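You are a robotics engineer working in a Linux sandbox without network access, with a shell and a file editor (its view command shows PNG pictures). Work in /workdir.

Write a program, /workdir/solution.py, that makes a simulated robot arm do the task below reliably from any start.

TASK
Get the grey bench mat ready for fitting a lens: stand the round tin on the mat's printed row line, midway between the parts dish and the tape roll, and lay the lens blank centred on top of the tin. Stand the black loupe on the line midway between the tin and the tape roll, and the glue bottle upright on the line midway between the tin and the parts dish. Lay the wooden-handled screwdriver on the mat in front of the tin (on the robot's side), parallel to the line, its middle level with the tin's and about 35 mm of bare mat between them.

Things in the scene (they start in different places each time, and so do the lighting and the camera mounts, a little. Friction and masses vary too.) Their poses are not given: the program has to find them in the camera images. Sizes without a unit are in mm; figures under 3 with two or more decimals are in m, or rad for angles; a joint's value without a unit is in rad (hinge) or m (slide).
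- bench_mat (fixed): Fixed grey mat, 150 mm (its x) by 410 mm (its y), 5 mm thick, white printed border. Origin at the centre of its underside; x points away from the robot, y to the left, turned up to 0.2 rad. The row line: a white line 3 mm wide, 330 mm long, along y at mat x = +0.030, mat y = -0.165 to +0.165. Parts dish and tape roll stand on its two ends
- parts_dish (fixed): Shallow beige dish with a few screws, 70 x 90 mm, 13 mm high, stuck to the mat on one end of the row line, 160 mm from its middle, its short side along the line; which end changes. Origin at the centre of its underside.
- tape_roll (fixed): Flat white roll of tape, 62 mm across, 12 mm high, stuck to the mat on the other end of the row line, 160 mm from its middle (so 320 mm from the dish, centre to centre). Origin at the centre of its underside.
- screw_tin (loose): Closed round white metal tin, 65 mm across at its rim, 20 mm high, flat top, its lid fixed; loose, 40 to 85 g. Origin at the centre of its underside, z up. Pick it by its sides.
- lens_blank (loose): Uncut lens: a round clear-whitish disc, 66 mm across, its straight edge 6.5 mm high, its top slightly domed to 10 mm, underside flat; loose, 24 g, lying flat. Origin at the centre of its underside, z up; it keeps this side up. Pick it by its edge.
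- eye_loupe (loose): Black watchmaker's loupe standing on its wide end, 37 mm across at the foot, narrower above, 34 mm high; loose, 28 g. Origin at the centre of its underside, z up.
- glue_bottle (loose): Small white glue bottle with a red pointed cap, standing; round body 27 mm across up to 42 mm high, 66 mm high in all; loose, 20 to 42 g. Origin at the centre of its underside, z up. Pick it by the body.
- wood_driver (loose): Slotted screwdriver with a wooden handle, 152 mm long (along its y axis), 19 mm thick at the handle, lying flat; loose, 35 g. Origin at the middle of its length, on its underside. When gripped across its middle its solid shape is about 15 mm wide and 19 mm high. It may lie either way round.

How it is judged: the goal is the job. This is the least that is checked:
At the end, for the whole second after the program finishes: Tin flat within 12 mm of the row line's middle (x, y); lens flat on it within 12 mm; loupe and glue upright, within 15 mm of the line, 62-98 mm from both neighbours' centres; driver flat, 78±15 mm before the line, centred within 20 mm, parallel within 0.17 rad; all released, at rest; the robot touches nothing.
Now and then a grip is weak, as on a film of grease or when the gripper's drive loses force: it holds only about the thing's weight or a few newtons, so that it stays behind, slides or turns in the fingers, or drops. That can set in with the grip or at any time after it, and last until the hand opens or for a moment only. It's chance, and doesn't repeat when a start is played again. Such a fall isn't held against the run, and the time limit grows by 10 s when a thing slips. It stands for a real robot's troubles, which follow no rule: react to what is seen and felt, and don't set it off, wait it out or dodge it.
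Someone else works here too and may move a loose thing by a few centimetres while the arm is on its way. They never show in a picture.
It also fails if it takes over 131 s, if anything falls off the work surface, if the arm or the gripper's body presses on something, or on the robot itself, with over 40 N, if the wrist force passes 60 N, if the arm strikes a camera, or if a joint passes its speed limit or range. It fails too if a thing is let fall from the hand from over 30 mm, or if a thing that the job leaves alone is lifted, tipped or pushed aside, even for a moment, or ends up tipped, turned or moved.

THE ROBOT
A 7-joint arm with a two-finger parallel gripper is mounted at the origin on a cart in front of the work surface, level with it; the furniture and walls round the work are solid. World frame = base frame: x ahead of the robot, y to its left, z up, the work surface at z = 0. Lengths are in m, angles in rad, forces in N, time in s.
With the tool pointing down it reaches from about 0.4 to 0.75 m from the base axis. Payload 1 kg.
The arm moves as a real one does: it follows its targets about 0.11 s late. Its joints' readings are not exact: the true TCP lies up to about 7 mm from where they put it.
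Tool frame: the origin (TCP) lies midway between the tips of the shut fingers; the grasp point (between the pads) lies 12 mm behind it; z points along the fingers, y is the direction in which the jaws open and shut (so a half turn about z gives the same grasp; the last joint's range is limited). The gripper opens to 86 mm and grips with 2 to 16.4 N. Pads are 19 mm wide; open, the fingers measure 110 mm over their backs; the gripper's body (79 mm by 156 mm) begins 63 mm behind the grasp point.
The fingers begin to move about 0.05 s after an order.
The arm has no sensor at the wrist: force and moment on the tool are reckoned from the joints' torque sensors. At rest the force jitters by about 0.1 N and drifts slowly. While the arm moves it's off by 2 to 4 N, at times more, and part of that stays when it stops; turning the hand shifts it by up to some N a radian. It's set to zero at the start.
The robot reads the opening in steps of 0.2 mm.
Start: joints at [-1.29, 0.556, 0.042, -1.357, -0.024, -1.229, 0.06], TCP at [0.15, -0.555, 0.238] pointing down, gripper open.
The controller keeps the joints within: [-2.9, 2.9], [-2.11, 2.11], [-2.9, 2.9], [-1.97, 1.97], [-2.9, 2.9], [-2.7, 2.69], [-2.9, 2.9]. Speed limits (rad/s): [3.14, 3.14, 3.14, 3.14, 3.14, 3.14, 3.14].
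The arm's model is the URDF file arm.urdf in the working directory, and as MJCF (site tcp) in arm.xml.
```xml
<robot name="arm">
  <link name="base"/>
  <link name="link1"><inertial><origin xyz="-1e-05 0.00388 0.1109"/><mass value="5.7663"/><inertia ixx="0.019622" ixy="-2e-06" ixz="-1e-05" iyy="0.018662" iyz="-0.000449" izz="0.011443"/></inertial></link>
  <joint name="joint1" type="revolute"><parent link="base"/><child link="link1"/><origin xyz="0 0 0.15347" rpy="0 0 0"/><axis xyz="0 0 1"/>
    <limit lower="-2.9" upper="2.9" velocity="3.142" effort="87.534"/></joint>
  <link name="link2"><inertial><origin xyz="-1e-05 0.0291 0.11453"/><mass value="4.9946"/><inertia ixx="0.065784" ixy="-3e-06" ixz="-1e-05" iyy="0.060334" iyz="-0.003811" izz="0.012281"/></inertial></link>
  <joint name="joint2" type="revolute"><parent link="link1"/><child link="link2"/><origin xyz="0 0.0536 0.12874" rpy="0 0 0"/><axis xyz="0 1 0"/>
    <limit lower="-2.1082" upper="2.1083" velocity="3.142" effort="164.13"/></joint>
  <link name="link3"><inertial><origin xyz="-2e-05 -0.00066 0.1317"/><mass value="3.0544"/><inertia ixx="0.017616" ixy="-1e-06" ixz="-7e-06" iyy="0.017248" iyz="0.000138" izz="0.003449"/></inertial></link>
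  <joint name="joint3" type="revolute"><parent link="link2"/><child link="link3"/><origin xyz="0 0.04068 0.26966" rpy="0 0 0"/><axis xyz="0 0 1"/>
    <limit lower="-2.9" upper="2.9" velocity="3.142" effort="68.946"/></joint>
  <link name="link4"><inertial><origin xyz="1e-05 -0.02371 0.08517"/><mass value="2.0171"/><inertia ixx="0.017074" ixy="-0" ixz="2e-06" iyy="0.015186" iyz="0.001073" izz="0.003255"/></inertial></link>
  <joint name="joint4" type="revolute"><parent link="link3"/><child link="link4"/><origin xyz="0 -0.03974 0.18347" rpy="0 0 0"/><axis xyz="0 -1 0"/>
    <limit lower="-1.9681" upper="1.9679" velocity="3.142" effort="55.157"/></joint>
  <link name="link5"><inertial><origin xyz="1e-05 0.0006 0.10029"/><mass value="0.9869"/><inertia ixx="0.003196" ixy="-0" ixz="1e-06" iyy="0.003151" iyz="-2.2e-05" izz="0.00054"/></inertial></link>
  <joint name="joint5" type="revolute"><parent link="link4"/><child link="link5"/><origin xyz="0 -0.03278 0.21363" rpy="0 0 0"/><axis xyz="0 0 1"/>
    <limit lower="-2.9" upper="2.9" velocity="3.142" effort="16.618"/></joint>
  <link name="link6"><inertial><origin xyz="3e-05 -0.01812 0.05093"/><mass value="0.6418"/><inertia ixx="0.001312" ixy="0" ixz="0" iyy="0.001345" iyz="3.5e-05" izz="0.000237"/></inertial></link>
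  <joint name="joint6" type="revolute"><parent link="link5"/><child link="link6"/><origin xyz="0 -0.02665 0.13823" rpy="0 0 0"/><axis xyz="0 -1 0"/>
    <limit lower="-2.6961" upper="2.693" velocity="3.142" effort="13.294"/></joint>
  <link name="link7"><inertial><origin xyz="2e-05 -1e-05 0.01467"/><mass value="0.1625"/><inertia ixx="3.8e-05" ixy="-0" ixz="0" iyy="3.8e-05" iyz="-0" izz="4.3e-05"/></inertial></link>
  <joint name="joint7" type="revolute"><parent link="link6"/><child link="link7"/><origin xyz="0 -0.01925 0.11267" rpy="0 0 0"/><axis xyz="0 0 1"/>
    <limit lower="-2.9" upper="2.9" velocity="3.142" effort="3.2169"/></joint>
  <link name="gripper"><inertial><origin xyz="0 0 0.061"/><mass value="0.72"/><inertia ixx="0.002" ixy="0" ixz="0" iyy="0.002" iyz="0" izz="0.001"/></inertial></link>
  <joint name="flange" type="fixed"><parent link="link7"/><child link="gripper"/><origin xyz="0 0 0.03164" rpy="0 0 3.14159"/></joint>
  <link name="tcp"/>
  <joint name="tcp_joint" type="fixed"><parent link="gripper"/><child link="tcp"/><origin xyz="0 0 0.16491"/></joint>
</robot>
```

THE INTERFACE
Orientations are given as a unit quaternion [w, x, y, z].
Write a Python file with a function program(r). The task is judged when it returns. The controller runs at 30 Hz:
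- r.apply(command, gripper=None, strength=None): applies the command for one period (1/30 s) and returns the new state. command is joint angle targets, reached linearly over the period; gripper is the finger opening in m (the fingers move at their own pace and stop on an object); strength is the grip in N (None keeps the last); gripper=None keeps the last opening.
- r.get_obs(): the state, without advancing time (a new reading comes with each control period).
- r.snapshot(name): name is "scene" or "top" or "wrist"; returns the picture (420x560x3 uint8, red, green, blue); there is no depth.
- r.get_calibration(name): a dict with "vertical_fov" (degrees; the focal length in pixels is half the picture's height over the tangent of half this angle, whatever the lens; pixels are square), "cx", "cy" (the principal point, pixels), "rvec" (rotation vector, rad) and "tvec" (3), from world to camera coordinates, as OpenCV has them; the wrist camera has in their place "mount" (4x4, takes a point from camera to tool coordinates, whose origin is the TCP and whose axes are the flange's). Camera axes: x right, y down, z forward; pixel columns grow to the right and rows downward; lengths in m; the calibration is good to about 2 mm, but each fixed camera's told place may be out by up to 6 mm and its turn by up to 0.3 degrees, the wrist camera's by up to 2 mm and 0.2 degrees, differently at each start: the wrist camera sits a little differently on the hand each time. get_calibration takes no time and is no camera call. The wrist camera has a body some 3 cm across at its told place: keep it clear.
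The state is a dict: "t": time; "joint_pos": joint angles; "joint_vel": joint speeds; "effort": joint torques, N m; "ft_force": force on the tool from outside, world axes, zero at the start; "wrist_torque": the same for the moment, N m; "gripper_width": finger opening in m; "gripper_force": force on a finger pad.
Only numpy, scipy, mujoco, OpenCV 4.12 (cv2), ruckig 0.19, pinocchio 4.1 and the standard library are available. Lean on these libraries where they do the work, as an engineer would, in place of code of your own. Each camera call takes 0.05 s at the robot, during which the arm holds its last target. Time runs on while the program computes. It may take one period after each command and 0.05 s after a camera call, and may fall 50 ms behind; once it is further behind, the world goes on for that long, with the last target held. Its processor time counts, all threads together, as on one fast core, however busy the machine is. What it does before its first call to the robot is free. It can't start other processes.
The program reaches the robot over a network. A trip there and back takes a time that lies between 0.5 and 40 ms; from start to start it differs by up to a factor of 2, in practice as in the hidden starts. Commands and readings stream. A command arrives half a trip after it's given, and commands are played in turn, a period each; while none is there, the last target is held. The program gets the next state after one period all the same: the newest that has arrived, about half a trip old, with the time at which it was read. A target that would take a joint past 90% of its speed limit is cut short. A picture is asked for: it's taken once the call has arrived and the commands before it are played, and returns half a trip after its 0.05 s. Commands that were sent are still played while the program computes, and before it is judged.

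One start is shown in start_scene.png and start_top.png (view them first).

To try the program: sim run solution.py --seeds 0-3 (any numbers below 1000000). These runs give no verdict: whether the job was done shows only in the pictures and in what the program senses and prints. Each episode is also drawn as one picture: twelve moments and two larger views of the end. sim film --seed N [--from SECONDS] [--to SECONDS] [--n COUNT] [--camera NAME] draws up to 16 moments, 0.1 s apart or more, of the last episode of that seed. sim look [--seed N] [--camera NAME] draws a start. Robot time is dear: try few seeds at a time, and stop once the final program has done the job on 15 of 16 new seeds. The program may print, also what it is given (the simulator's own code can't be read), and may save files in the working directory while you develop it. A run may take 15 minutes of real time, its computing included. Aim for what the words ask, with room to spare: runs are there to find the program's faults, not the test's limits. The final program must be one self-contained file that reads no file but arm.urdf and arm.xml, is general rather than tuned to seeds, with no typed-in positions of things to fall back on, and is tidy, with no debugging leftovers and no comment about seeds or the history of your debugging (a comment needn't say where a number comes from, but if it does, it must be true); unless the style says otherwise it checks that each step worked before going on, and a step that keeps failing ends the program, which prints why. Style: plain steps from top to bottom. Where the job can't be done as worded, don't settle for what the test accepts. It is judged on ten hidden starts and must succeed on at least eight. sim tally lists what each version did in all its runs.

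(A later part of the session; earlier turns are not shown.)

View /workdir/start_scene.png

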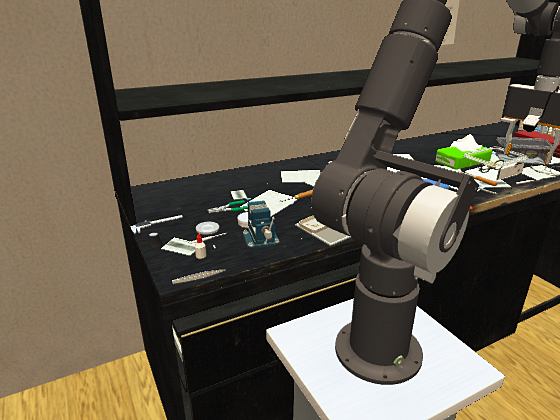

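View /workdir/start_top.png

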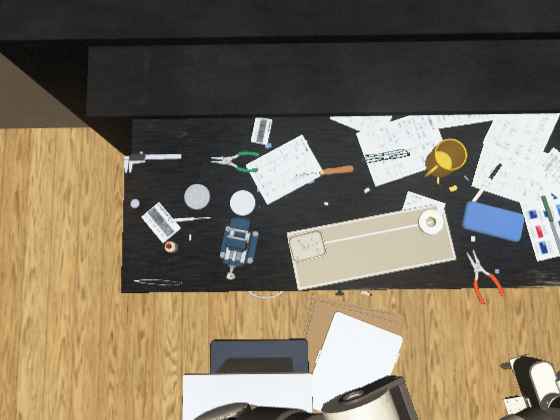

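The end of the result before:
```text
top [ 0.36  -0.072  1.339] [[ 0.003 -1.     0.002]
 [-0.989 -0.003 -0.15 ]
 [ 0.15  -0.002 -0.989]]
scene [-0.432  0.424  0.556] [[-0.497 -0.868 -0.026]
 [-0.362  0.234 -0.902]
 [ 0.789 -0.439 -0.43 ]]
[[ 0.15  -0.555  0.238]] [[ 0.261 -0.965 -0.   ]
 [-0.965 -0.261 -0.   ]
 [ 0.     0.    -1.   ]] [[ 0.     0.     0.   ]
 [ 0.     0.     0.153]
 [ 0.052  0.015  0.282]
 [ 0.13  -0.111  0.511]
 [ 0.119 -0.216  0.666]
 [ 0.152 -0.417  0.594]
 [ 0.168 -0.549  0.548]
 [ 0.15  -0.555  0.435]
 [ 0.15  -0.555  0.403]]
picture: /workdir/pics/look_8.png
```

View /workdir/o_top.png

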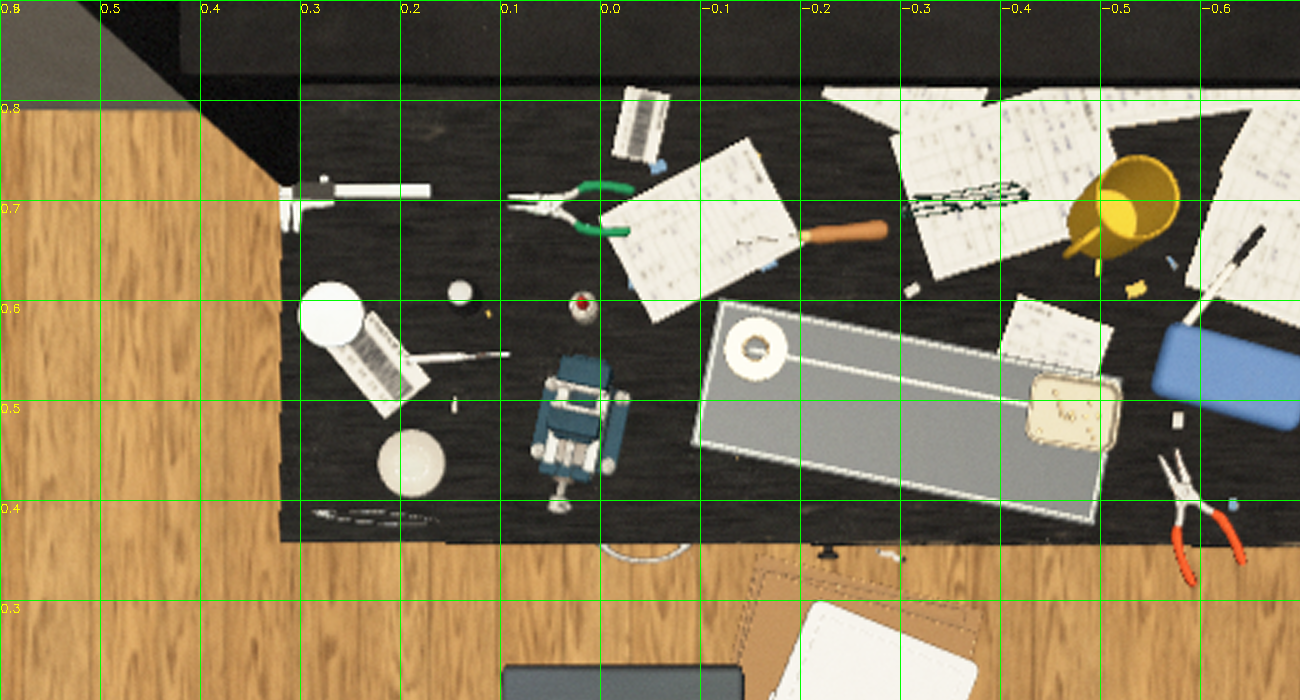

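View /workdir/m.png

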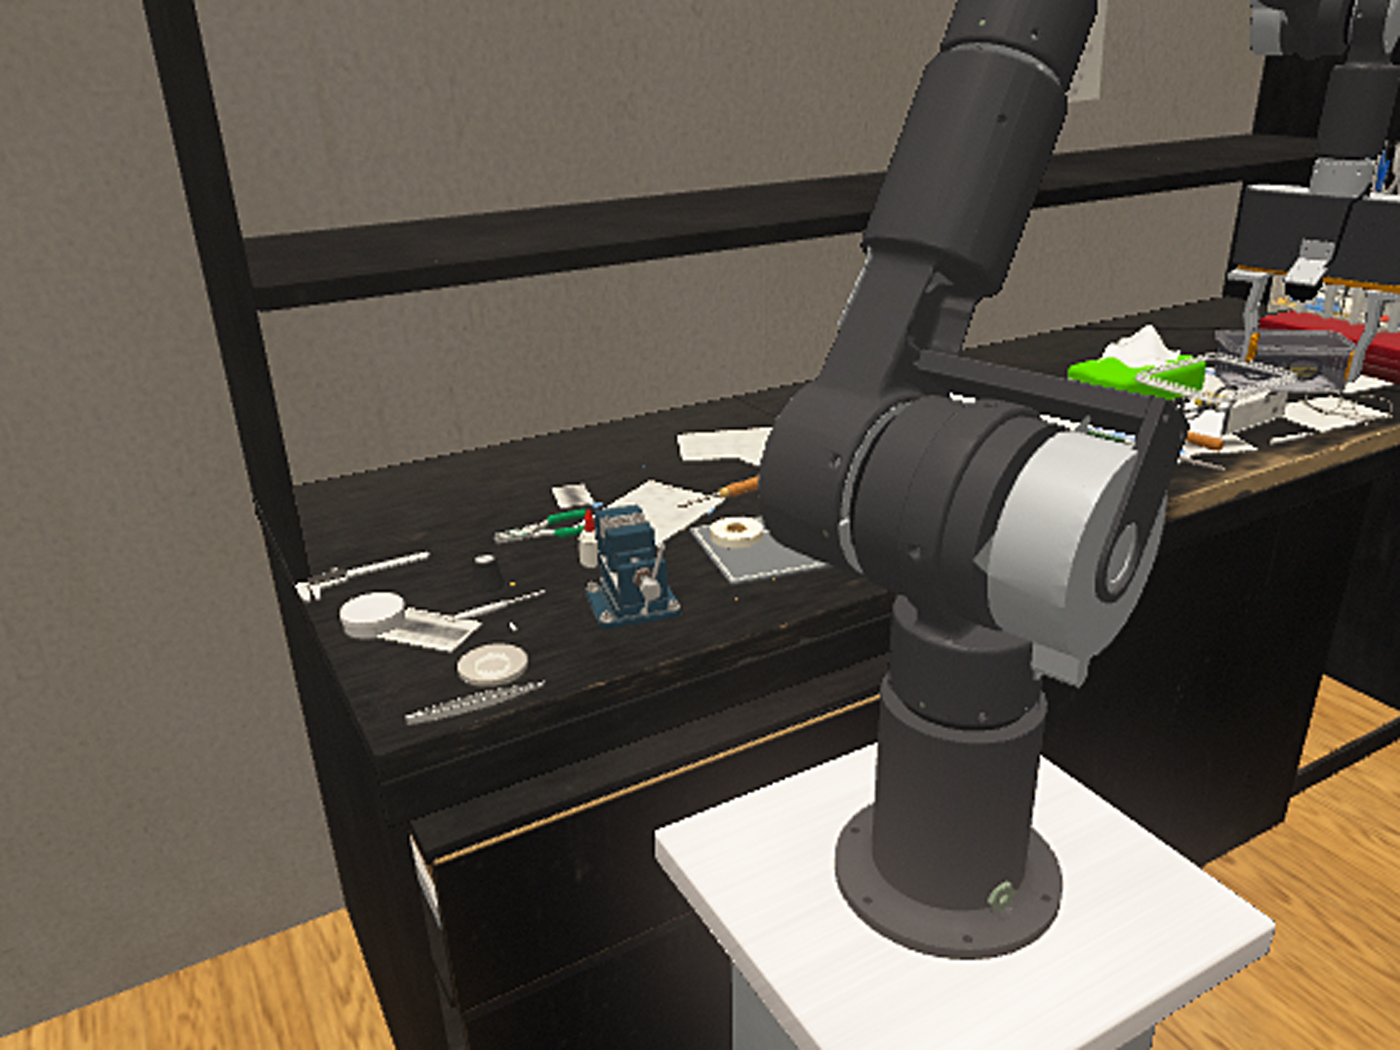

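```bash
cd /workdir; cat > v2.py <<'E'
import pickle,cv2,numpy as np
np.set_printoptions(precision=3,suppress=True)
D=pickle.load(open('d/p0.pkl','rb'))
def ray(n,u,v):
  c,im=D[n]; R=cv2.Rodrigues(np.array(c['rvec']))[0]; t=np.array(c['tvec']);f=210/np.tan(np.radians(c['vertical_fov'])/2)
  return -R.T@t, R.T@np.array([(u-c['cx'])/f,(v-c['cy'])/f,1])
ct=ray('top',0,0)[0]
def onplane(u,v,x0):
  o,d=ray('scene',u/2.5,v/2.5); n=np.array([ct[2],0,x0-ct[0]]); s=(np.array([x0,0,0])-o)@n/(d@n); return o+s*d
for p in [(255,288),(258,310),(860,222),(860,200)]: print('shelf',onplane(*p,.815))
for p in [(622,510),(622,535)]: print('vise',onplane(*p,.545),onplane(*p,.52))
for p in [(300,585),(255,288),(190,0),(150,0)]:
  o,d=ray('scene',p[0]/2.5,p[1]/2.5); print('upright',o+d*(0.305-o[1])/d[1],o+d*(0.32-o[1])/d[1])
cv2.imwrite('m.png',cv2.resize(D['top'][1][...,::-1],None,fx=2.5,fy=2.5,interpolation=cv2.INTER_CUBIC))
E
python3 v2.py
```

View /workdir/m.png

```text
shelf [0.704 0.292 0.327]
shelf [0.712 0.292 0.303]
shelf [ 0.71  -0.457  0.31 ]
shelf [ 0.7   -0.448  0.34 ]
vise [ 0.535 -0.012  0.075] [ 0.51  -0.001  0.087]
vise [ 0.539 -0.012  0.043] [ 0.513 -0.     0.056]
upright [ 0.743  0.305 -0.021] [0.596 0.32  0.051]
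upright [0.591 0.305 0.35 ] [0.462 0.32  0.376]
upright [0.625 0.305 0.58 ] [0.492 0.32  0.577]
upright [0.977 0.305 0.589] [0.8   0.32  0.585]
```

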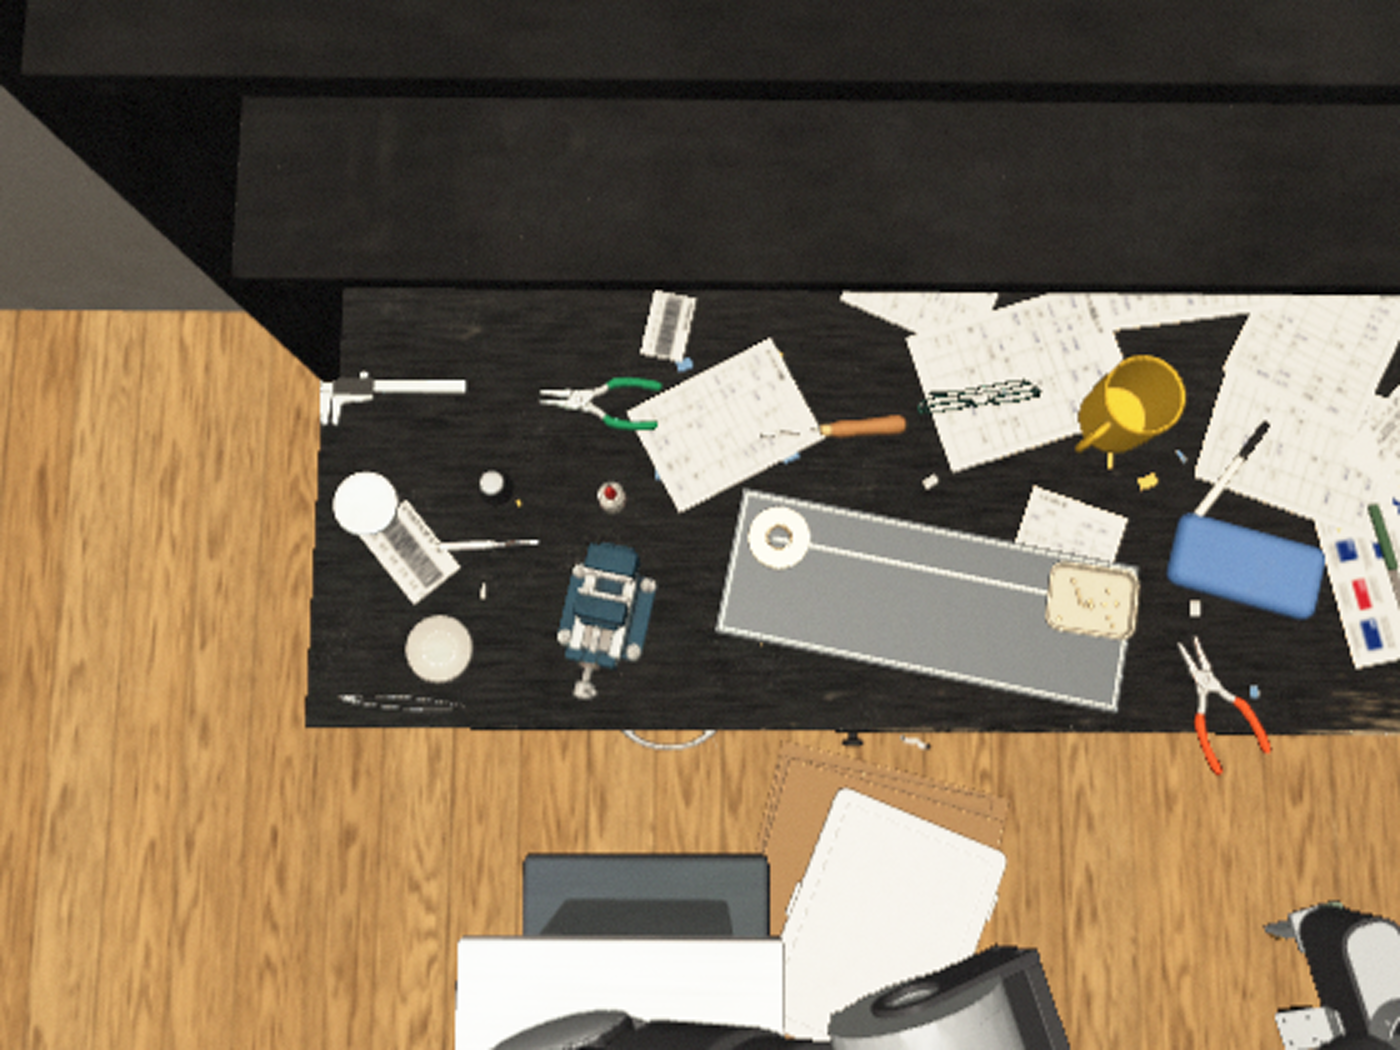

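```bash
cd /workdir; cat > base.py <<'E'
import numpy as np, cv2, mujoco, pickle
from scipy.spatial.transform import Rotation as Rot
M=mujoco.MjModel.from_xml_path('arm.xml');Dt=mujoco.MjData(M)
def fk(q):
    Dt.qpos[:]=q; mujoco.mj_kinematics(M,Dt); mujoco.mj_comPos(M,Dt)
    return Dt.site_xpos[0].copy(),Dt.site_xmat[0].reshape(3,3).copy()
def ik(p,R,q):
    q=q.copy();J=np.zeros((6,7));fr=[0,1,3,4,5,6]
    for _ in range(30):
        a,B=fk(q); e=np.r_[p-a,cv2.Rodrigues(R@B.T)[0].ravel()]
        if np.abs(e).max()<1e-5:break
        mujoco.mj_jacSite(M,Dt,J[:3],J[3:],0); dq=np.linalg.solve(J[:,fr],e); q[fr]+=dq*min(1,.4/np.abs(dq).max())
    return q
def down(yaw,lean=0):
    return Rot.from_euler('y',-lean).as_matrix()@Rot.from_euler('z',yaw).as_matrix()@np.diag([1,-1,-1.])
class A:
    def __init__(s,r):
        s.r=r;s.o=r.get_obs();s.q=s.o['joint_pos'].copy();s.log=[];s.pics=[];s.tag=''
    def step(s,q,g=None,st=None):
        s.q=q;s.o=s.r.apply(q,g,st);s.log.append((s.tag,q.copy(),s.o))
    def wait(s,t,g=None,st=None):
        for _ in range(int(t*30)):s.step(s.q,g,st)
    def move(s,p,R,T):
        p0,R0=fk(s.q);w=Rot.from_matrix(R@R0.T).as_rotvec();n=int(T*30)
        for k in range(1,n+1):
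            u=k/n;u=u**3*(10-15*u+6*u*u)
            s.step(ik(p0+(np.array(p)-p0)*u,Rot.from_rotvec(w*u).as_matrix()@R0,s.q))
    def snap(s,n='wrist'):
        im=s.r.snapshot(n);s.pics.append((n,s.r.get_calibration(n),im,s.r.get_obs()['joint_pos'],s.q.copy()))
    def touch(s,v=.02,F=8):
        p,R=fk(s.q);f0=s.o['ft_force'][2];s.tag='touch%d'%len(s.log)
        while p[2]>-.012 and s.o['ft_force'][2]-f0<F:
            p[2]-=v/30;s.step(ik(p,R,s.q))
        s.wait(.4);s.tag=''
E
cat base.py > p1.py; cat >> p1.py <<'E'
def program(r):
    a=A(r);a.snap('top');a.snap('scene')
    a.move([.44,-.3,.2],down(0),2);a.wait(.4);a.snap()
    a.move([.5,-.3,.2],down(0),1);a.wait(.4);a.snap()
    a.move([.5,-.3,.02],down(0),1.3);a.wait(.4);a.snap();a.touch();a.snap()
    a.move([.5,-.3,.1],down(-1.5),1.5)
    a.move([.66,-.22,.08],down(-1.5,.25),1.5);a.wait(.4);a.snap();a.snap('scene');a.snap('top')
    a.move([.55,-.15,.15],down(-.7),1.5)
    a.move([.5,.02,.18],down(0),1.5);a.wait(.4);a.snap()
    a.move([.59,.02,.11],down(1.5),1.5);a.wait(.4);a.snap();a.snap('scene');a.snap('top')
    a.move([.595,.13,.10],down(1.5),1);a.wait(.4);a.snap()
    a.move([.58,.26,.10],down(1.5),1);a.wait(.4);a.snap()
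    a.move([.52,.17,.2],down(0),1.5);a.wait(.4);a.snap()
    a.move([.437,.19,.10],down(0),1);a.wait(.4);a.snap()
    a.move([.437,.19,.04],down(0),1);a.wait(.4);a.snap()
    a.move([.437,.19,.015],down(0),.6);a.wait(.3);a.touch();a.snap()
    p,R=fk(a.q);a.move(p+[0,0,.003],R,.4);a.tag='grip';a.wait(1,0,12);a.snap()
    a.move(p+[0,0,.025],R,.6);a.wait(.4);a.snap();a.tag='';a.touch(F=5);a.tag='open';a.wait(1,.086);a.tag=''
    a.move(p+[0,0,.1],R,.8);a.wait(.4);a.snap()
    pickle.dump((a.log,a.pics),open('d/p1.pkl','wb'))
E
sim run p1.py --seeds 0; python3 -c "
import pickle,cv2,numpy as np
l,P=pickle.load(open('d/p1.pkl','rb'))
I=[p[2][...,::-1] for p in P[2:]];I+=[I[0]*0]*(-len(I)%4)
cv2.imwrite('m.png',np.vstack([np.hstack(I[k:k+4]) for k in range(0,len(I),4)]))"
```

View /workdir/m.png

```text
seed 0: ran (34.53 s)
  peaks (forces smoothed over 0.04 s; joint_speed as a share of its limit): {'wrist_N': 36.57, 'joint_speed': 0.71}
seed 0 drawn, picture: /workdir/pics/film_2_0.png
1 run
```

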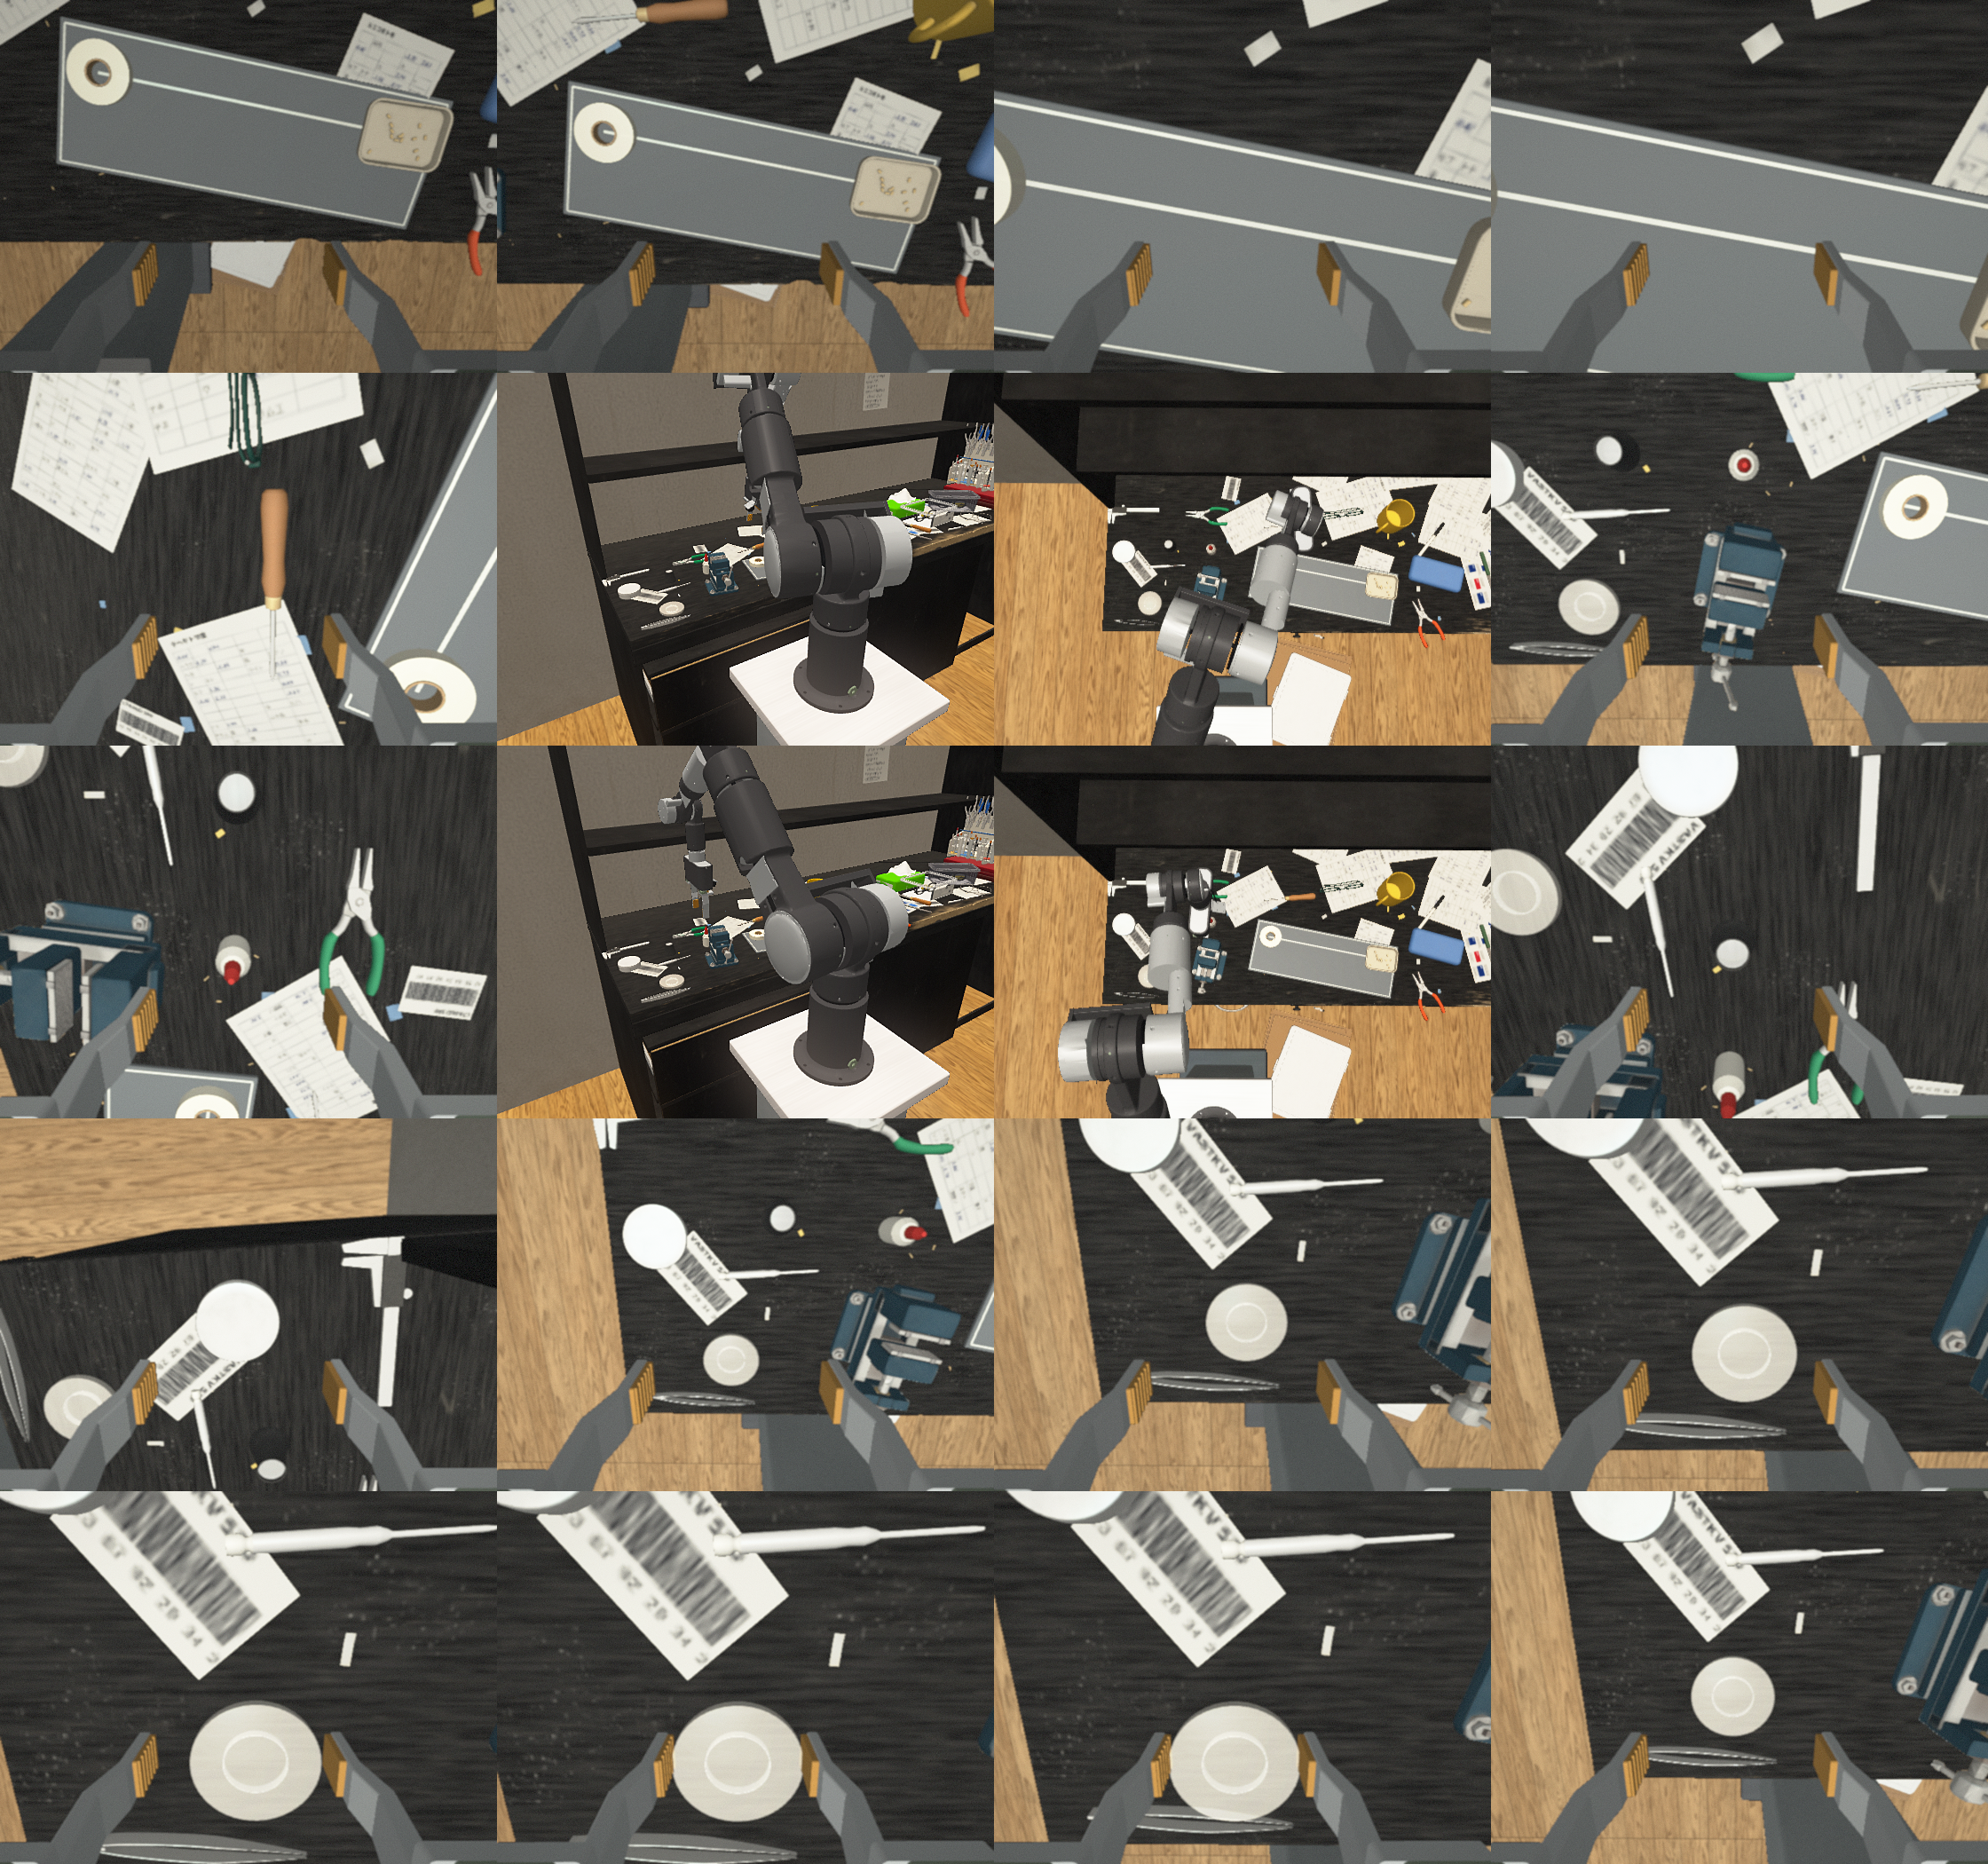

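```bash
cd /workdir; cat > v3.py <<'E'
from base import *
np.set_printoptions(precision=4,suppress=True,linewidth=200)
l,P=pickle.load(open('d/p1.pkl','rb'))
for tag,q,o in l:
    if tag: print(tag,'%.2f'%o['t'],'%.1f'%(fk(q)[0][2]*1e3),'%.1f'%(fk(o['joint_pos'])[0][2]*1e3),o['ft_force'].round(1),'%.1f'%(o['gripper_width']*1e3),'%.1f'%o['gripper_force'])
for n,c,im,q,qc in P: print(n,fk(qc)[0],(fk(q)[0]-fk(qc)[0])*1e3,q-qc)
E
python3 v3.py; python3 -c "import matplotlib"
```

```text
touch165 5.85 19.3 20.2 [-6.5 -2.1 -0.5] 85.5 0.0
touch165 5.88 18.7 20.2 [-6.3 -2.2 -0.4] 85.5 0.0
touch165 5.92 18.0 20.2 [-6.4 -2.8 -0.4] 85.5 0.0
touch165 5.95 17.3 20.0 [-6.1 -2.6 -0.4] 85.5 0.0
touch165 5.98 16.7 19.6 [-6.4 -1.8  0.5] 85.5 0.0
touch165 6.02 16.0 18.9 [-6.5 -1.7 -0.4] 85.5 0.0
touch165 6.05 15.3 18.0 [-6.7 -2.  -0.3] 85.5 0.0
touch165 6.08 14.7 17.1 [-6.4 -1.2 -1.4] 85.5 0.0
touch165 6.12 14.0 16.3 [-6.2 -1.9 -1.2] 85.5 0.0
touch165 6.15 13.3 15.6 [-5.6 -1.8 -0.2] 85.5 0.0
touch165 6.18 12.7 15.0 [-5.5 -2.3 -0.2] 85.5 0.0
touch165 6.22 12.0 14.3 [-5.  -3.4 -0.2] 85.5 0.0
touch165 6.25 11.3 13.6 [-6.  -2.6 -0.5] 85.5 0.0
touch165 6.28 10.7 13.0 [-5.9 -2.3 -0.7] 85.5 0.0
touch165 6.32 10.0 12.3 [-6.2 -1.7  0.3] 85.5 0.0
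touch165 6.35 9.3 11.6 [-5.6 -1.8  0.2] 85.5 0.0
touch165 6.38 8.7 11.0 [-5.6 -2.4  0.6] 85.5 0.0
touch165 6.42 8.0 10.3 [-6.7 -2.8  0.3] 85.5 0.0
touch165 6.45 7.3 9.6 [-6.2 -2.2  0.4] 85.5 0.0
touch165 6.48 6.7 9.0 [-6.3 -2.4  0.8] 85.5 0.0
touch165 6.52 6.0 8.3 [-6.3 -2.5  0.3] 85.5 0.0
touch165 6.55 5.3 7.7 [-6.7 -2.5  0.1] 85.5 0.0
touch165 6.58 4.7 7.0 [-6.5 -1.8  0.2] 85.5 0.0
touch165 6.62 4.0 6.3 [-6.7 -1.9  0.4] 85.5 0.0
touch165 6.65 3.3 5.7 [-6.1 -2.1  0.2] 85.5 0.0
touch165 6.68 2.7 5.0 [-6.4 -1.4 -0.1] 85.5 0.0
touch165 6.72 2.0 4.3 [-6.1 -1.5 -0.3] 85.5 0.0
touch165 6.75 1.3 3.7 [-6.6 -1.8 -0. ] 85.5 0.0
touch165 6.78 0.7 3.0 [-7.4 -2.5  0. ] 85.5 0.0
touch165 6.82 0.0 2.3 [-7.3 -2.2 -0.5] 85.5 0.0
touch165 6.85 -0.7 1.7 [-6.4 -1.5  0.6] 85.5 1.0
touch165 6.88 -1.3 1.7 [-5.  -1.8  1.3] 85.5 0.5
touch165 6.92 -2.0 1.6 [-7.1 -1.   7.1] 85.5 2.9
touch165 6.95 -2.7 1.6 [-7.5 -0.4 10.4] 85.5 4.7
touch165 6.98 -2.7 1.6 [-8.2  0.3 13.7] 85.5 6.7
touch165 7.02 -2.7 1.5 [-8.6  0.6 16. ] 85.5 8.0
touch165 7.05 -2.7 1.6 [-8.9  0.8 16.9] 85.5 8.3
touch165 7.08 -2.7 1.6 [-9.   1.2 17.6] 85.5 8.7
touch165 7.12 -2.7 1.5 [-9.2  1.3 17.9] 85.5 8.8
touch165 7.15 -2.7 1.5 [-9.3  1.3 18. ] 85.5 8.8
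touch165 7.18 -2.7 1.6 [-9.3  1.4 18. ] 85.5 8.8
touch165 7.22 -2.7 1.5 [-9.3  1.5 18. ] 85.5 8.9
touch165 7.25 -2.7 1.5 [-9.2  1.4 17.9] 85.5 8.9
touch165 7.28 -2.7 1.5 [-9.1  1.5 18. ] 85.5 8.9
touch165 7.32 -2.7 1.5 [-9.2  1.4 18. ] 85.5 8.9
touch165 7.35 -2.7 1.6 [-9.2  1.4 18. ] 85.5 8.9
touch724 25.31 14.3 15.0 [-6.4 -2.1 -0.2] 85.5 0.0
touch724 25.34 13.7 15.0 [-6.4 -2.  -0.6] 85.5 0.0
touch724 25.38 13.0 14.9 [-5.9 -2.7 -0.2] 85.5 0.0
touch724 25.41 12.3 14.8 [-5.5 -2.5  0.1] 85.5 0.0
touch724 25.44 11.7 14.5 [-5.9 -2.   0.1] 85.5 0.0
touch724 25.48 11.0 14.0 [-6.6 -2.5  0.6] 85.5 0.0
touch724 25.51 10.3 13.2 [-6.9 -2.5  1. ] 85.5 0.0
touch724 25.54 9.7 12.4 [-6.9 -2.6  0.6] 85.5 0.0
touch724 25.57 9.0 11.6 [-5.7 -3.1 -0.5] 85.5 0.0
touch724 25.61 8.3 10.8 [-5.5 -2.5 -0.1] 85.5 0.0
touch724 25.64 7.7 10.1 [-6.  -2.2  0.4] 85.5 0.0
touch724 25.68 7.0 9.4 [-5.8 -2.4  0.7] 85.5 0.0
touch724 25.71 6.3 8.8 [-6.5 -2.3  1.5] 85.5 0.0
touch724 25.74 5.7 8.1 [-6.2 -1.9  1. ] 85.5 0.0
touch724 25.77 5.0 7.4 [-6.7 -2.4  1.4] 85.5 0.0
touch724 25.81 4.3 6.7 [-6.8 -2.5  0.8] 85.5 0.0
touch724 25.84 3.7 6.0 [-6.5 -2.2  0.2] 85.5 0.0
touch724 25.88 3.0 5.4 [-6.9 -2.4  0.3] 85.5 0.0
touch724 25.91 2.3 4.7 [-6.  -2.2  0.2] 85.5 0.0
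touch724 25.94 1.7 4.1 [-5.6 -2.9  1. ] 85.5 0.0
touch724 25.98 1.0 3.4 [-5.9 -3.   1.8] 85.5 0.0
touch724 26.01 0.3 2.7 [-6.2 -2.1  2. ] 85.5 0.0
touch724 26.04 -0.3 2.1 [-5.8 -1.7  1.9] 85.5 0.0
touch724 26.07 -1.0 1.4 [-5.6 -2.   0.8] 85.5 0.0
touch724 26.11 -1.7 0.7 [-5.9 -2.8  0.7] 85.5 0.0
touch724 26.14 -2.3 0.1 [-5.8 -3.6 -0.6] 85.5 0.0
touch724 26.18 -3.0 -0.6 [-6.3 -2.9  0.2] 85.5 0.0
touch724 26.21 -3.7 -1.3 [-6.8 -3.4 -0.7] 85.5 0.0
touch724 26.24 -4.3 -1.9 [-6.9 -2.8 -0.1] 85.5 0.0
touch724 26.27 -5.0 -2.5 [-7.7 -0.3 10.4] 85.5 6.6
touch724 26.31 -5.0 -2.5 [-7.8 -1.1 10.7] 85.5 6.2
touch724 26.34 -5.0 -2.5 [-8.9 -1.3 13.1] 85.5 7.0
touch724 26.38 -5.0 -2.6 [-9.5 -1.6 16.1] 85.5 8.3
touch724 26.41 -5.0 -2.6 [-10.3  -1.5  15.8] 85.5 8.1
touch724 26.44 -5.0 -2.5 [-10.2  -1.9  16.2] 85.5 8.2
touch724 26.48 -5.0 -2.6 [-10.3  -2.2  15.9] 85.5 8.1
touch724 26.51 -5.0 -2.5 [-10.4  -2.1  16. ] 85.5 8.0
touch724 26.54 -5.0 -2.5 [-10.4  -2.   16.1] 85.5 8.1
touch724 26.57 -5.0 -2.5 [-10.3  -2.1  15.9] 85.5 8.0
touch724 26.61 -5.0 -2.5 [-10.4  -2.3  15.8] 85.5 8.1
touch724 26.64 -5.0 -2.6 [-10.5  -2.2  15.7] 85.5 8.1
touch724 26.68 -5.0 -2.5 [-10.5  -2.2  15.6] 85.5 8.0
grip 27.18 -2.0 -2.5 [-9.3 -1.9 14.5] 85.5 7.5
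grip 27.21 -2.0 -2.5 [-9.3 -1.8 14.4] 85.5 7.5
grip 27.24 -2.0 -2.6 [-6.5 -4.5 13.9] 83.5 6.9
grip 27.27 -2.0 -2.7 [-5.8 -7.5 10.6] 79.4 5.7
grip 27.31 -2.0 -2.8 [-7.  -9.  12.3] 74.4 7.1
grip 27.34 -2.0 -2.8 [-6.6 -7.6  9.4] 68.8 5.5
grip 27.38 -2.0 -2.8 [ -4.2 -10.1   7.8] 64.7 14.0
grip 27.41 -2.0 -2.8 [-4.  -8.7  8.7] 64.6 14.3
grip 27.44 -2.0 -2.8 [-5.7 -6.4 10.2] 64.6 14.7
grip 27.48 -2.0 -2.7 [-6.9 -5.1 11.4] 64.6 15.7
grip 27.51 -2.0 -2.8 [-5.3 -7.3  9. ] 64.7 13.9
grip 27.54 -2.0 -2.8 [-5.5 -7.   9.8] 64.7 14.1
grip 27.57 -2.0 -2.8 [-6.6 -5.5 10.7] 64.6 15.1
grip 27.61 -2.0 -2.8 [-6.1 -6.5  9.6] 64.6 14.4
grip 27.64 -2.0 -2.8 [-6.  -7.1  9.2] 64.7 14.3
grip 27.68 -2.0 -2.8 [-6.6 -6.   9.7] 64.6 14.7
grip 27.71 -2.0 -2.8 [-6.3 -6.4  9.7] 64.6 14.6
grip 27.74 -2.0 -2.8 [-6.  -7.3  9. ] 64.6 14.4
grip 27.77 -2.0 -2.8 [-6.7 -6.8  9.4] 64.6 14.6
grip 27.81 -2.0 -2.8 [-6.8 -6.8  9.7] 64.6 14.7
grip 27.84 -2.0 -2.8 [-6.4 -7.   9.1] 64.6 14.4
grip 27.88 -2.0 -2.8 [-6.6 -6.6  9.4] 64.6 14.5
grip 27.91 -2.0 -2.8 [-6.7 -6.3  9.5] 64.6 14.6
grip 27.94 -2.0 -2.8 [-6.7 -6.8  9.2] 64.6 14.5
grip 27.98 -2.0 -2.8 [-7.  -6.7  9.3] 64.6 14.5
grip 28.01 -2.0 -2.8 [-7.1 -6.5  9.4] 64.6 14.6
grip 28.04 -2.0 -2.8 [-6.8 -6.7  9.5] 64.6 14.5
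grip 28.07 -2.0 -2.8 [-6.8 -6.7  9.4] 64.6 14.5
grip 28.11 -2.0 -2.8 [-6.9 -6.5  9.5] 64.6 14.6
grip 28.14 -2.0 -2.8 [-6.8 -6.6  9.4] 64.6 14.5
grip 28.23 -2.0 -2.8 [-6.8 -6.7  9.3] 64.6 14.5
grip 28.27 -1.7 -2.8 [-6.8 -6.7  9.3] 64.6 14.5
grip 28.30 -1.2 -2.8 [-6.8 -6.5  9.4] 64.6 14.5
grip 28.33 -0.3 -2.8 [-6.8 -6.6  9.4] 64.6 14.5
grip 28.37 1.0 -2.8 [-6.6 -6.6  9.3] 64.6 14.4
grip 28.40 2.6 -2.8 [-6.  -6.4  8.7] 64.6 14.2
grip 28.43 4.6 -2.7 [-5.3 -6.7  6. ] 64.6 13.0
grip 28.47 6.7 -2.6 [-4.3 -4.9  0.9] 64.6 12.3
grip 28.50 9.0 -2.3 [-5.9 -2.1 -0.8] 64.6 12.0
grip 28.53 11.3 -1.3 [-5.9 -3.3 -2. ] 64.6 12.0
grip 28.57 13.4 0.8 [-6.7 -1.8 -2.4] 64.6 12.0
grip 28.60 15.4 3.6 [-6.  -1.5 -1.5] 64.6 12.0
grip 28.63 17.0 6.5 [-4.8 -2.3 -0.8] 64.6 12.0
grip 28.67 18.3 9.1 [-5.5 -2.5 -1.3] 64.6 12.0
grip 28.70 19.2 11.4 [-6.3 -2.5 -0.9] 64.6 12.0
grip 28.73 19.7 13.4 [-7.2 -1.8 -1.4] 64.6 12.0
grip 28.77 20.0 15.3 [-6.6 -1.4 -0.6] 64.6 12.0
grip 28.80 20.0 16.9 [-6.6 -1.5 -1.3] 64.6 12.0
grip 28.83 20.0 18.2 [-7.  -2.4 -1.8] 64.6 12.0
grip 28.87 20.0 18.9 [-6.8 -3.1 -0.5] 64.6 12.0
grip 28.90 20.0 19.2 [-6.3 -3.5 -0.3] 64.6 12.0
grip 28.93 20.0 19.3 [-6.1 -3.3 -0.3] 64.6 12.0
grip 28.97 20.0 19.4 [-6.7 -2.6 -0.4] 64.6 12.0
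grip 29.00 20.0 19.5 [-6.1 -3.  -0.4] 64.6 12.0
grip 29.03 20.0 19.5 [-6.6 -2.9 -0.7] 64.6 12.0
grip 29.07 20.0 19.6 [-6.  -3.2 -1.5] 64.6 12.0
grip 29.10 20.0 19.6 [-6.2 -4.  -1. ] 64.6 12.0
grip 29.13 20.0 19.6 [-6.4 -2.7 -0.4] 64.6 12.0
grip 29.17 20.0 19.7 [-6.8 -2.9 -1. ] 64.6 12.0
grip 29.20 20.0 19.8 [-6.5 -2.7 -0.9] 64.6 12.0
touch838 29.30 19.3 19.9 [-5.9 -3.3 -1.3] 64.6 12.0
touch838 29.33 18.7 19.9 [-6.  -2.6 -0.2] 64.6 12.0
touch838 29.37 18.0 19.9 [-6.2 -2.2 -0.6] 64.6 12.0
touch838 29.40 17.3 19.8 [-6.2 -2.5 -1.3] 64.6 12.0
touch838 29.43 16.7 19.8 [-5.8 -2.5 -1. ] 64.6 12.0
touch838 29.47 16.0 19.8 [-5.8 -2.9 -1.4] 64.6 12.0
touch838 29.50 15.3 19.8 [-7.  -3.2 -0.7] 64.6 12.0
touch838 29.53 14.7 19.8 [-7.6 -1.5 -1.2] 64.6 12.0
touch838 29.57 14.0 19.8 [-7.1 -1.8  0.2] 64.6 12.0
touch838 29.60 13.3 19.3 [-7.2 -2.7 -1.2] 64.6 12.0
touch838 29.63 12.7 18.4 [-6.2 -2.7 -1.4] 64.6 12.0
touch838 29.67 12.0 17.3 [-5.5 -2.6 -1.2] 64.6 12.0
touch838 29.70 11.3 16.2 [-5.1 -3.  -1.3] 64.6 12.0
touch838 29.73 10.7 15.3 [-5.9 -1.6 -0.1] 64.6 12.0
touch838 29.77 10.0 14.3 [-6.4 -1.8 -0.1] 64.6 12.0
touch838 29.80 9.3 13.4 [-6.2 -1.2  0.1] 64.6 12.0
touch838 29.83 8.7 12.5 [-5.9 -1.8  0.1] 64.6 12.0
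touch838 29.87 8.0 11.6 [-6.9 -2.3  0.3] 64.6 12.0
touch838 29.90 7.3 10.8 [-7.1 -1.6 -0.6] 64.6 12.0
touch838 29.93 6.7 10.1 [-6.7 -2.4  0.3] 64.6 12.0
touch838 29.97 6.0 9.3 [-6.7 -2.1  0.7] 64.6 12.0
touch838 30.00 5.3 8.6 [-6.  -2.1 -0. ] 64.6 12.0
touch838 30.03 4.7 7.9 [-5.3 -2.9  0.3] 64.6 12.0
touch838 30.07 4.0 7.2 [-5.4 -3.4 -0.1] 64.6 12.0
touch838 30.10 3.3 6.4 [-6.3 -2.8  0.2] 64.6 12.0
touch838 30.13 2.7 5.5 [-5.8 -1.3  0.8] 64.6 12.0
touch838 30.17 2.0 4.7 [-5.3 -1.7 -0.2] 64.6 12.0
touch838 30.20 1.3 4.0 [-6.2 -1.5 -0.4] 64.6 12.0
touch838 30.23 0.7 3.3 [-6.  -1.6 -0.1] 64.6 12.0
touch838 30.27 0.0 2.6 [-6.  -2.3  0.6] 64.6 12.0
touch838 30.30 -0.7 1.9 [-5.3 -2.7  0.1] 64.6 12.0
touch838 30.33 -1.3 1.2 [-5.2 -3.  -0.4] 64.6 12.0
touch838 30.37 -2.0 0.5 [-5.1 -2.2 -0.9] 64.6 12.0
touch838 30.40 -2.7 -0.2 [-5.4 -2.4 -0.4] 64.6 12.0
touch838 30.43 -3.3 -0.9 [-5.  -2.9  0.1] 64.6 12.0
touch838 30.47 -4.0 -1.6 [-4.9 -2.9  0.2] 64.6 12.0
touch838 30.50 -4.7 -2.2 [-5.4 -2.3 -0. ] 64.6 12.0
touch838 30.53 -5.3 -2.5 [-7.7 -3.6  3.9] 64.6 12.9
touch838 30.57 -6.0 -2.5 [-7.9 -2.5  9.6] 64.6 17.3
touch838 30.60 -6.0 -2.6 [-8.4 -1.6 15.3] 64.6 19.8
touch838 30.63 -6.0 -2.6 [-9.6 -1.3 17.9] 64.6 21.1
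touch838 30.67 -6.0 -2.6 [-10.   -1.1  20.1] 64.6 21.9
touch838 30.70 -6.0 -2.7 [-10.2  -1.1  21.5] 64.6 22.4
touch838 30.73 -6.0 -2.6 [-10.6  -0.9  21.7] 64.6 22.6
touch838 30.77 -6.0 -2.7 [-10.8  -1.   22. ] 64.6 22.7
touch838 30.80 -6.0 -2.6 [-10.7  -1.1  22.1] 64.6 22.6
touch838 30.83 -6.0 -2.7 [-10.6  -1.   22.2] 64.6 22.6
touch838 30.87 -6.0 -2.7 [-10.7  -1.1  22.4] 64.6 22.7
touch838 30.90 -6.0 -2.7 [-10.7  -1.1  22.4] 64.6 22.7
touch838 30.93 -6.0 -2.7 [-10.8  -1.1  22.3] 64.6 22.7
touch838 30.97 -6.0 -2.7 [-10.9  -1.1  22.2] 64.6 22.7
open 31.00 -6.0 -2.7 [-10.8  -1.2  22.3] 64.6 22.7
open 31.03 -6.0 -2.7 [-10.8  -1.3  22.3] 64.6 22.7
open 31.07 -6.0 -2.6 [-12.7   2.1  22.3] 66.6 11.3
open 31.10 -6.0 -2.5 [-13.1   5.7  25. ] 70.6 12.2
open 31.13 -6.0 -2.4 [-11.5   7.1  26.6] 75.7 13.2
open 31.17 -6.0 -2.2 [-13.7   9.8  26.8] 80.4 13.8
open 31.20 -6.0 -2.2 [-14.5  11.   29.2] 83.0 15.2
open 31.23 -6.0 -2.1 [-14.6  11.4  29.6] 84.2 15.6
open 31.27 -6.0 -2.1 [-13.9  11.5  30.4] 84.8 16.1
open 31.30 -6.0 -2.1 [-14.   11.4  30.5] 85.0 16.0
open 31.33 -6.0 -2.1 [-14.1  11.5  31. ] 85.2 16.0
open 31.37 -6.0 -2.1 [-14.4  11.6  31.2] 85.3 16.1
open 31.40 -6.0 -2.1 [-14.   11.7  30.9] 85.3 16.0
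open 31.43 -6.0 -2.1 [-14.1  11.6  31. ] 85.3 16.1
open 31.47 -6.0 -2.1 [-14.3  11.9  31. ] 85.3 16.1
open 31.50 -6.0 -2.1 [-14.3  11.7  31. ] 85.3 16.1
open 31.53 -6.0 -2.1 [-14.3  11.8  31.1] 85.3 16.1
open 31.57 -6.0 -2.1 [-14.4  11.8  31. ] 85.3 16.1
open 31.60 -6.0 -2.1 [-14.4  11.8  31.1] 85.3 16.1
open 31.63 -6.0 -2.1 [-14.4  11.8  31.2] 85.3 16.1
open 31.67 -6.0 -2.1 [-14.4  11.8  31.2] 85.3 16.1
open 31.70 -6.0 -2.1 [-14.3  11.8  31.2] 85.3 16.1
open 31.73 -6.0 -2.1 [-14.3  11.8  31.2] 85.3 16.1
open 31.77 -6.0 -2.1 [-14.4  11.9  31.2] 85.3 16.1
open 31.80 -6.0 -2.1 [-14.4  11.7  31.3] 85.3 16.1
open 31.83 -6.0 -2.1 [-14.4  11.8  31.2] 85.3 16.1
open 31.87 -6.0 -2.1 [-14.3  11.8  31.2] 85.3 16.1
open 31.90 -6.0 -2.1 [-14.3  11.7  31.1] 85.3 16.1
open 31.93 -6.0 -2.1 [-14.3  11.8  31.2] 85.3 16.1
open 31.97 -6.0 -2.1 [-14.3  11.7  31.2] 85.3 16.1
top [ 0.15   -0.5513  0.2355] [-0.0203  0.0193 -0.0093] [ 0.     -0.     -0.0001 -0.      0.      0.      0.    ]
scene [ 0.15   -0.5513  0.2355] [0.2499 0.0578 0.0036] [ 0.0003 -0.      0.0001 -0.      0.0001  0.     -0.    ]
wrist [ 0.44 -0.3   0.2 ] [-0.0916 -0.4654  0.0099] [-0.0009 -0.0001 -0.0001 -0.0002  0.0002  0.0009 -0.    ]
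wrist [ 0.5 -0.3  0.2] [-0.1058  0.0806 -0.1176] [-0.0001  0.0001  0.0002 -0.0002 -0.0001 -0.0001 -0.    ]
wrist [ 0.5  -0.3   0.02] [0.4878 0.3638 0.2058] [ 0.0004 -0.0003  0.0006  0.0003 -0.0002 -0.0002 -0.    ]
wrist [ 0.5    -0.3    -0.0027] [0.8681 0.2113 4.2149] [ 0.001  -0.0062  0.0002  0.0026  0.0002 -0.0085 -0.0004]
wrist [ 0.66 -0.22  0.08] [-0.2737 -0.6151  0.0616] [-0.0008 -0.0001 -0.0002 -0.0001 -0.     -0.0001  0.    ]
scene [ 0.66 -0.22  0.08] [-0.2146 -0.5305  0.0866] [-0.0006 -0.0001 -0.0003 -0.0001 -0.0001 -0.      0.    ]
top [ 0.66 -0.22  0.08] [-0.0916 -0.1882  0.106 ] [-0.0001 -0.0002 -0.0002 -0.0001 -0.     -0.      0.    ]
wrist [0.5  0.02 0.18] [ 0.0849 -0.7907  0.0536] [-0.0007 -0.     -0.0008  0.     -0.0002  0.0003 -0.    ]
wrist [0.59 0.02 0.11] [-0.2505  0.093   0.0844] [ 0.0003 -0.0005 -0.0003 -0.0008  0.0006  0.0003 -0.    ]
scene [0.59 0.02 0.11] [-0.1707 -0.0019  0.0486] [ 0.0001 -0.0003 -0.0003 -0.0005  0.0005  0.0003 -0.    ]
top [0.59 0.02 0.11] [-0.1291 -0.0864  0.0158] [-0.     -0.0002 -0.0003 -0.0004  0.0004  0.0002 -0.0001]
wrist [0.595 0.13  0.1  ] [ 0.0494 -0.3458 -0.0575] [-0.001  -0.      0.0006 -0.0001 -0.0003 -0.0001  0.    ]
wrist [0.58 0.26 0.1 ] [-0.0958 -0.0654 -0.1555] [-0.0007  0.0001  0.0006 -0.0002  0.0002 -0.0001  0.0001]
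wrist [0.52 0.17 0.2 ] [ 0.2595  0.2063 -0.0756] [ 0.0004  0.0006  0.0002  0.0007 -0.0006  0.      0.0001]
wrist [0.437 0.19  0.1  ] [0.2571 0.1359 0.3252] [-0.0004 -0.0005  0.0002  0.0004  0.0004 -0.0001  0.    ]
wrist [0.437 0.19  0.04 ] [ 0.1966 -0.2371  0.145 ] [-0.0001 -0.0002 -0.0005  0.0001 -0.0001  0.0001  0.    ]
wrist [ 0.437  0.19  -0.005] [0.1714 0.0863 2.4508] [ 0.0012 -0.0045 -0.0007  0.0015 -0.0002 -0.0065  0.0032]
wrist [ 0.437  0.19  -0.002] [ 0.3012 -3.7143 -0.7641] [-0.0011  0.0026 -0.0039  0.0003 -0.0055 -0.0023  0.0016]
wrist [0.437 0.19  0.02 ] [ 0.0885 -1.2179 -0.0938] [-0.0003  0.0003 -0.0017 -0.0004 -0.0006  0.0001  0.0001]
wrist [0.437 0.19  0.095] [-0.4902 -0.0763 -0.7989] [-0.0008  0.0011  0.0013 -0.001  -0.0006  0.0005  0.0003]
Traceback (most recent call last):
  File "<string>", line 1, in <module>
    import matplotlib
ModuleNotFoundError: No module named 'matplotlib'
```

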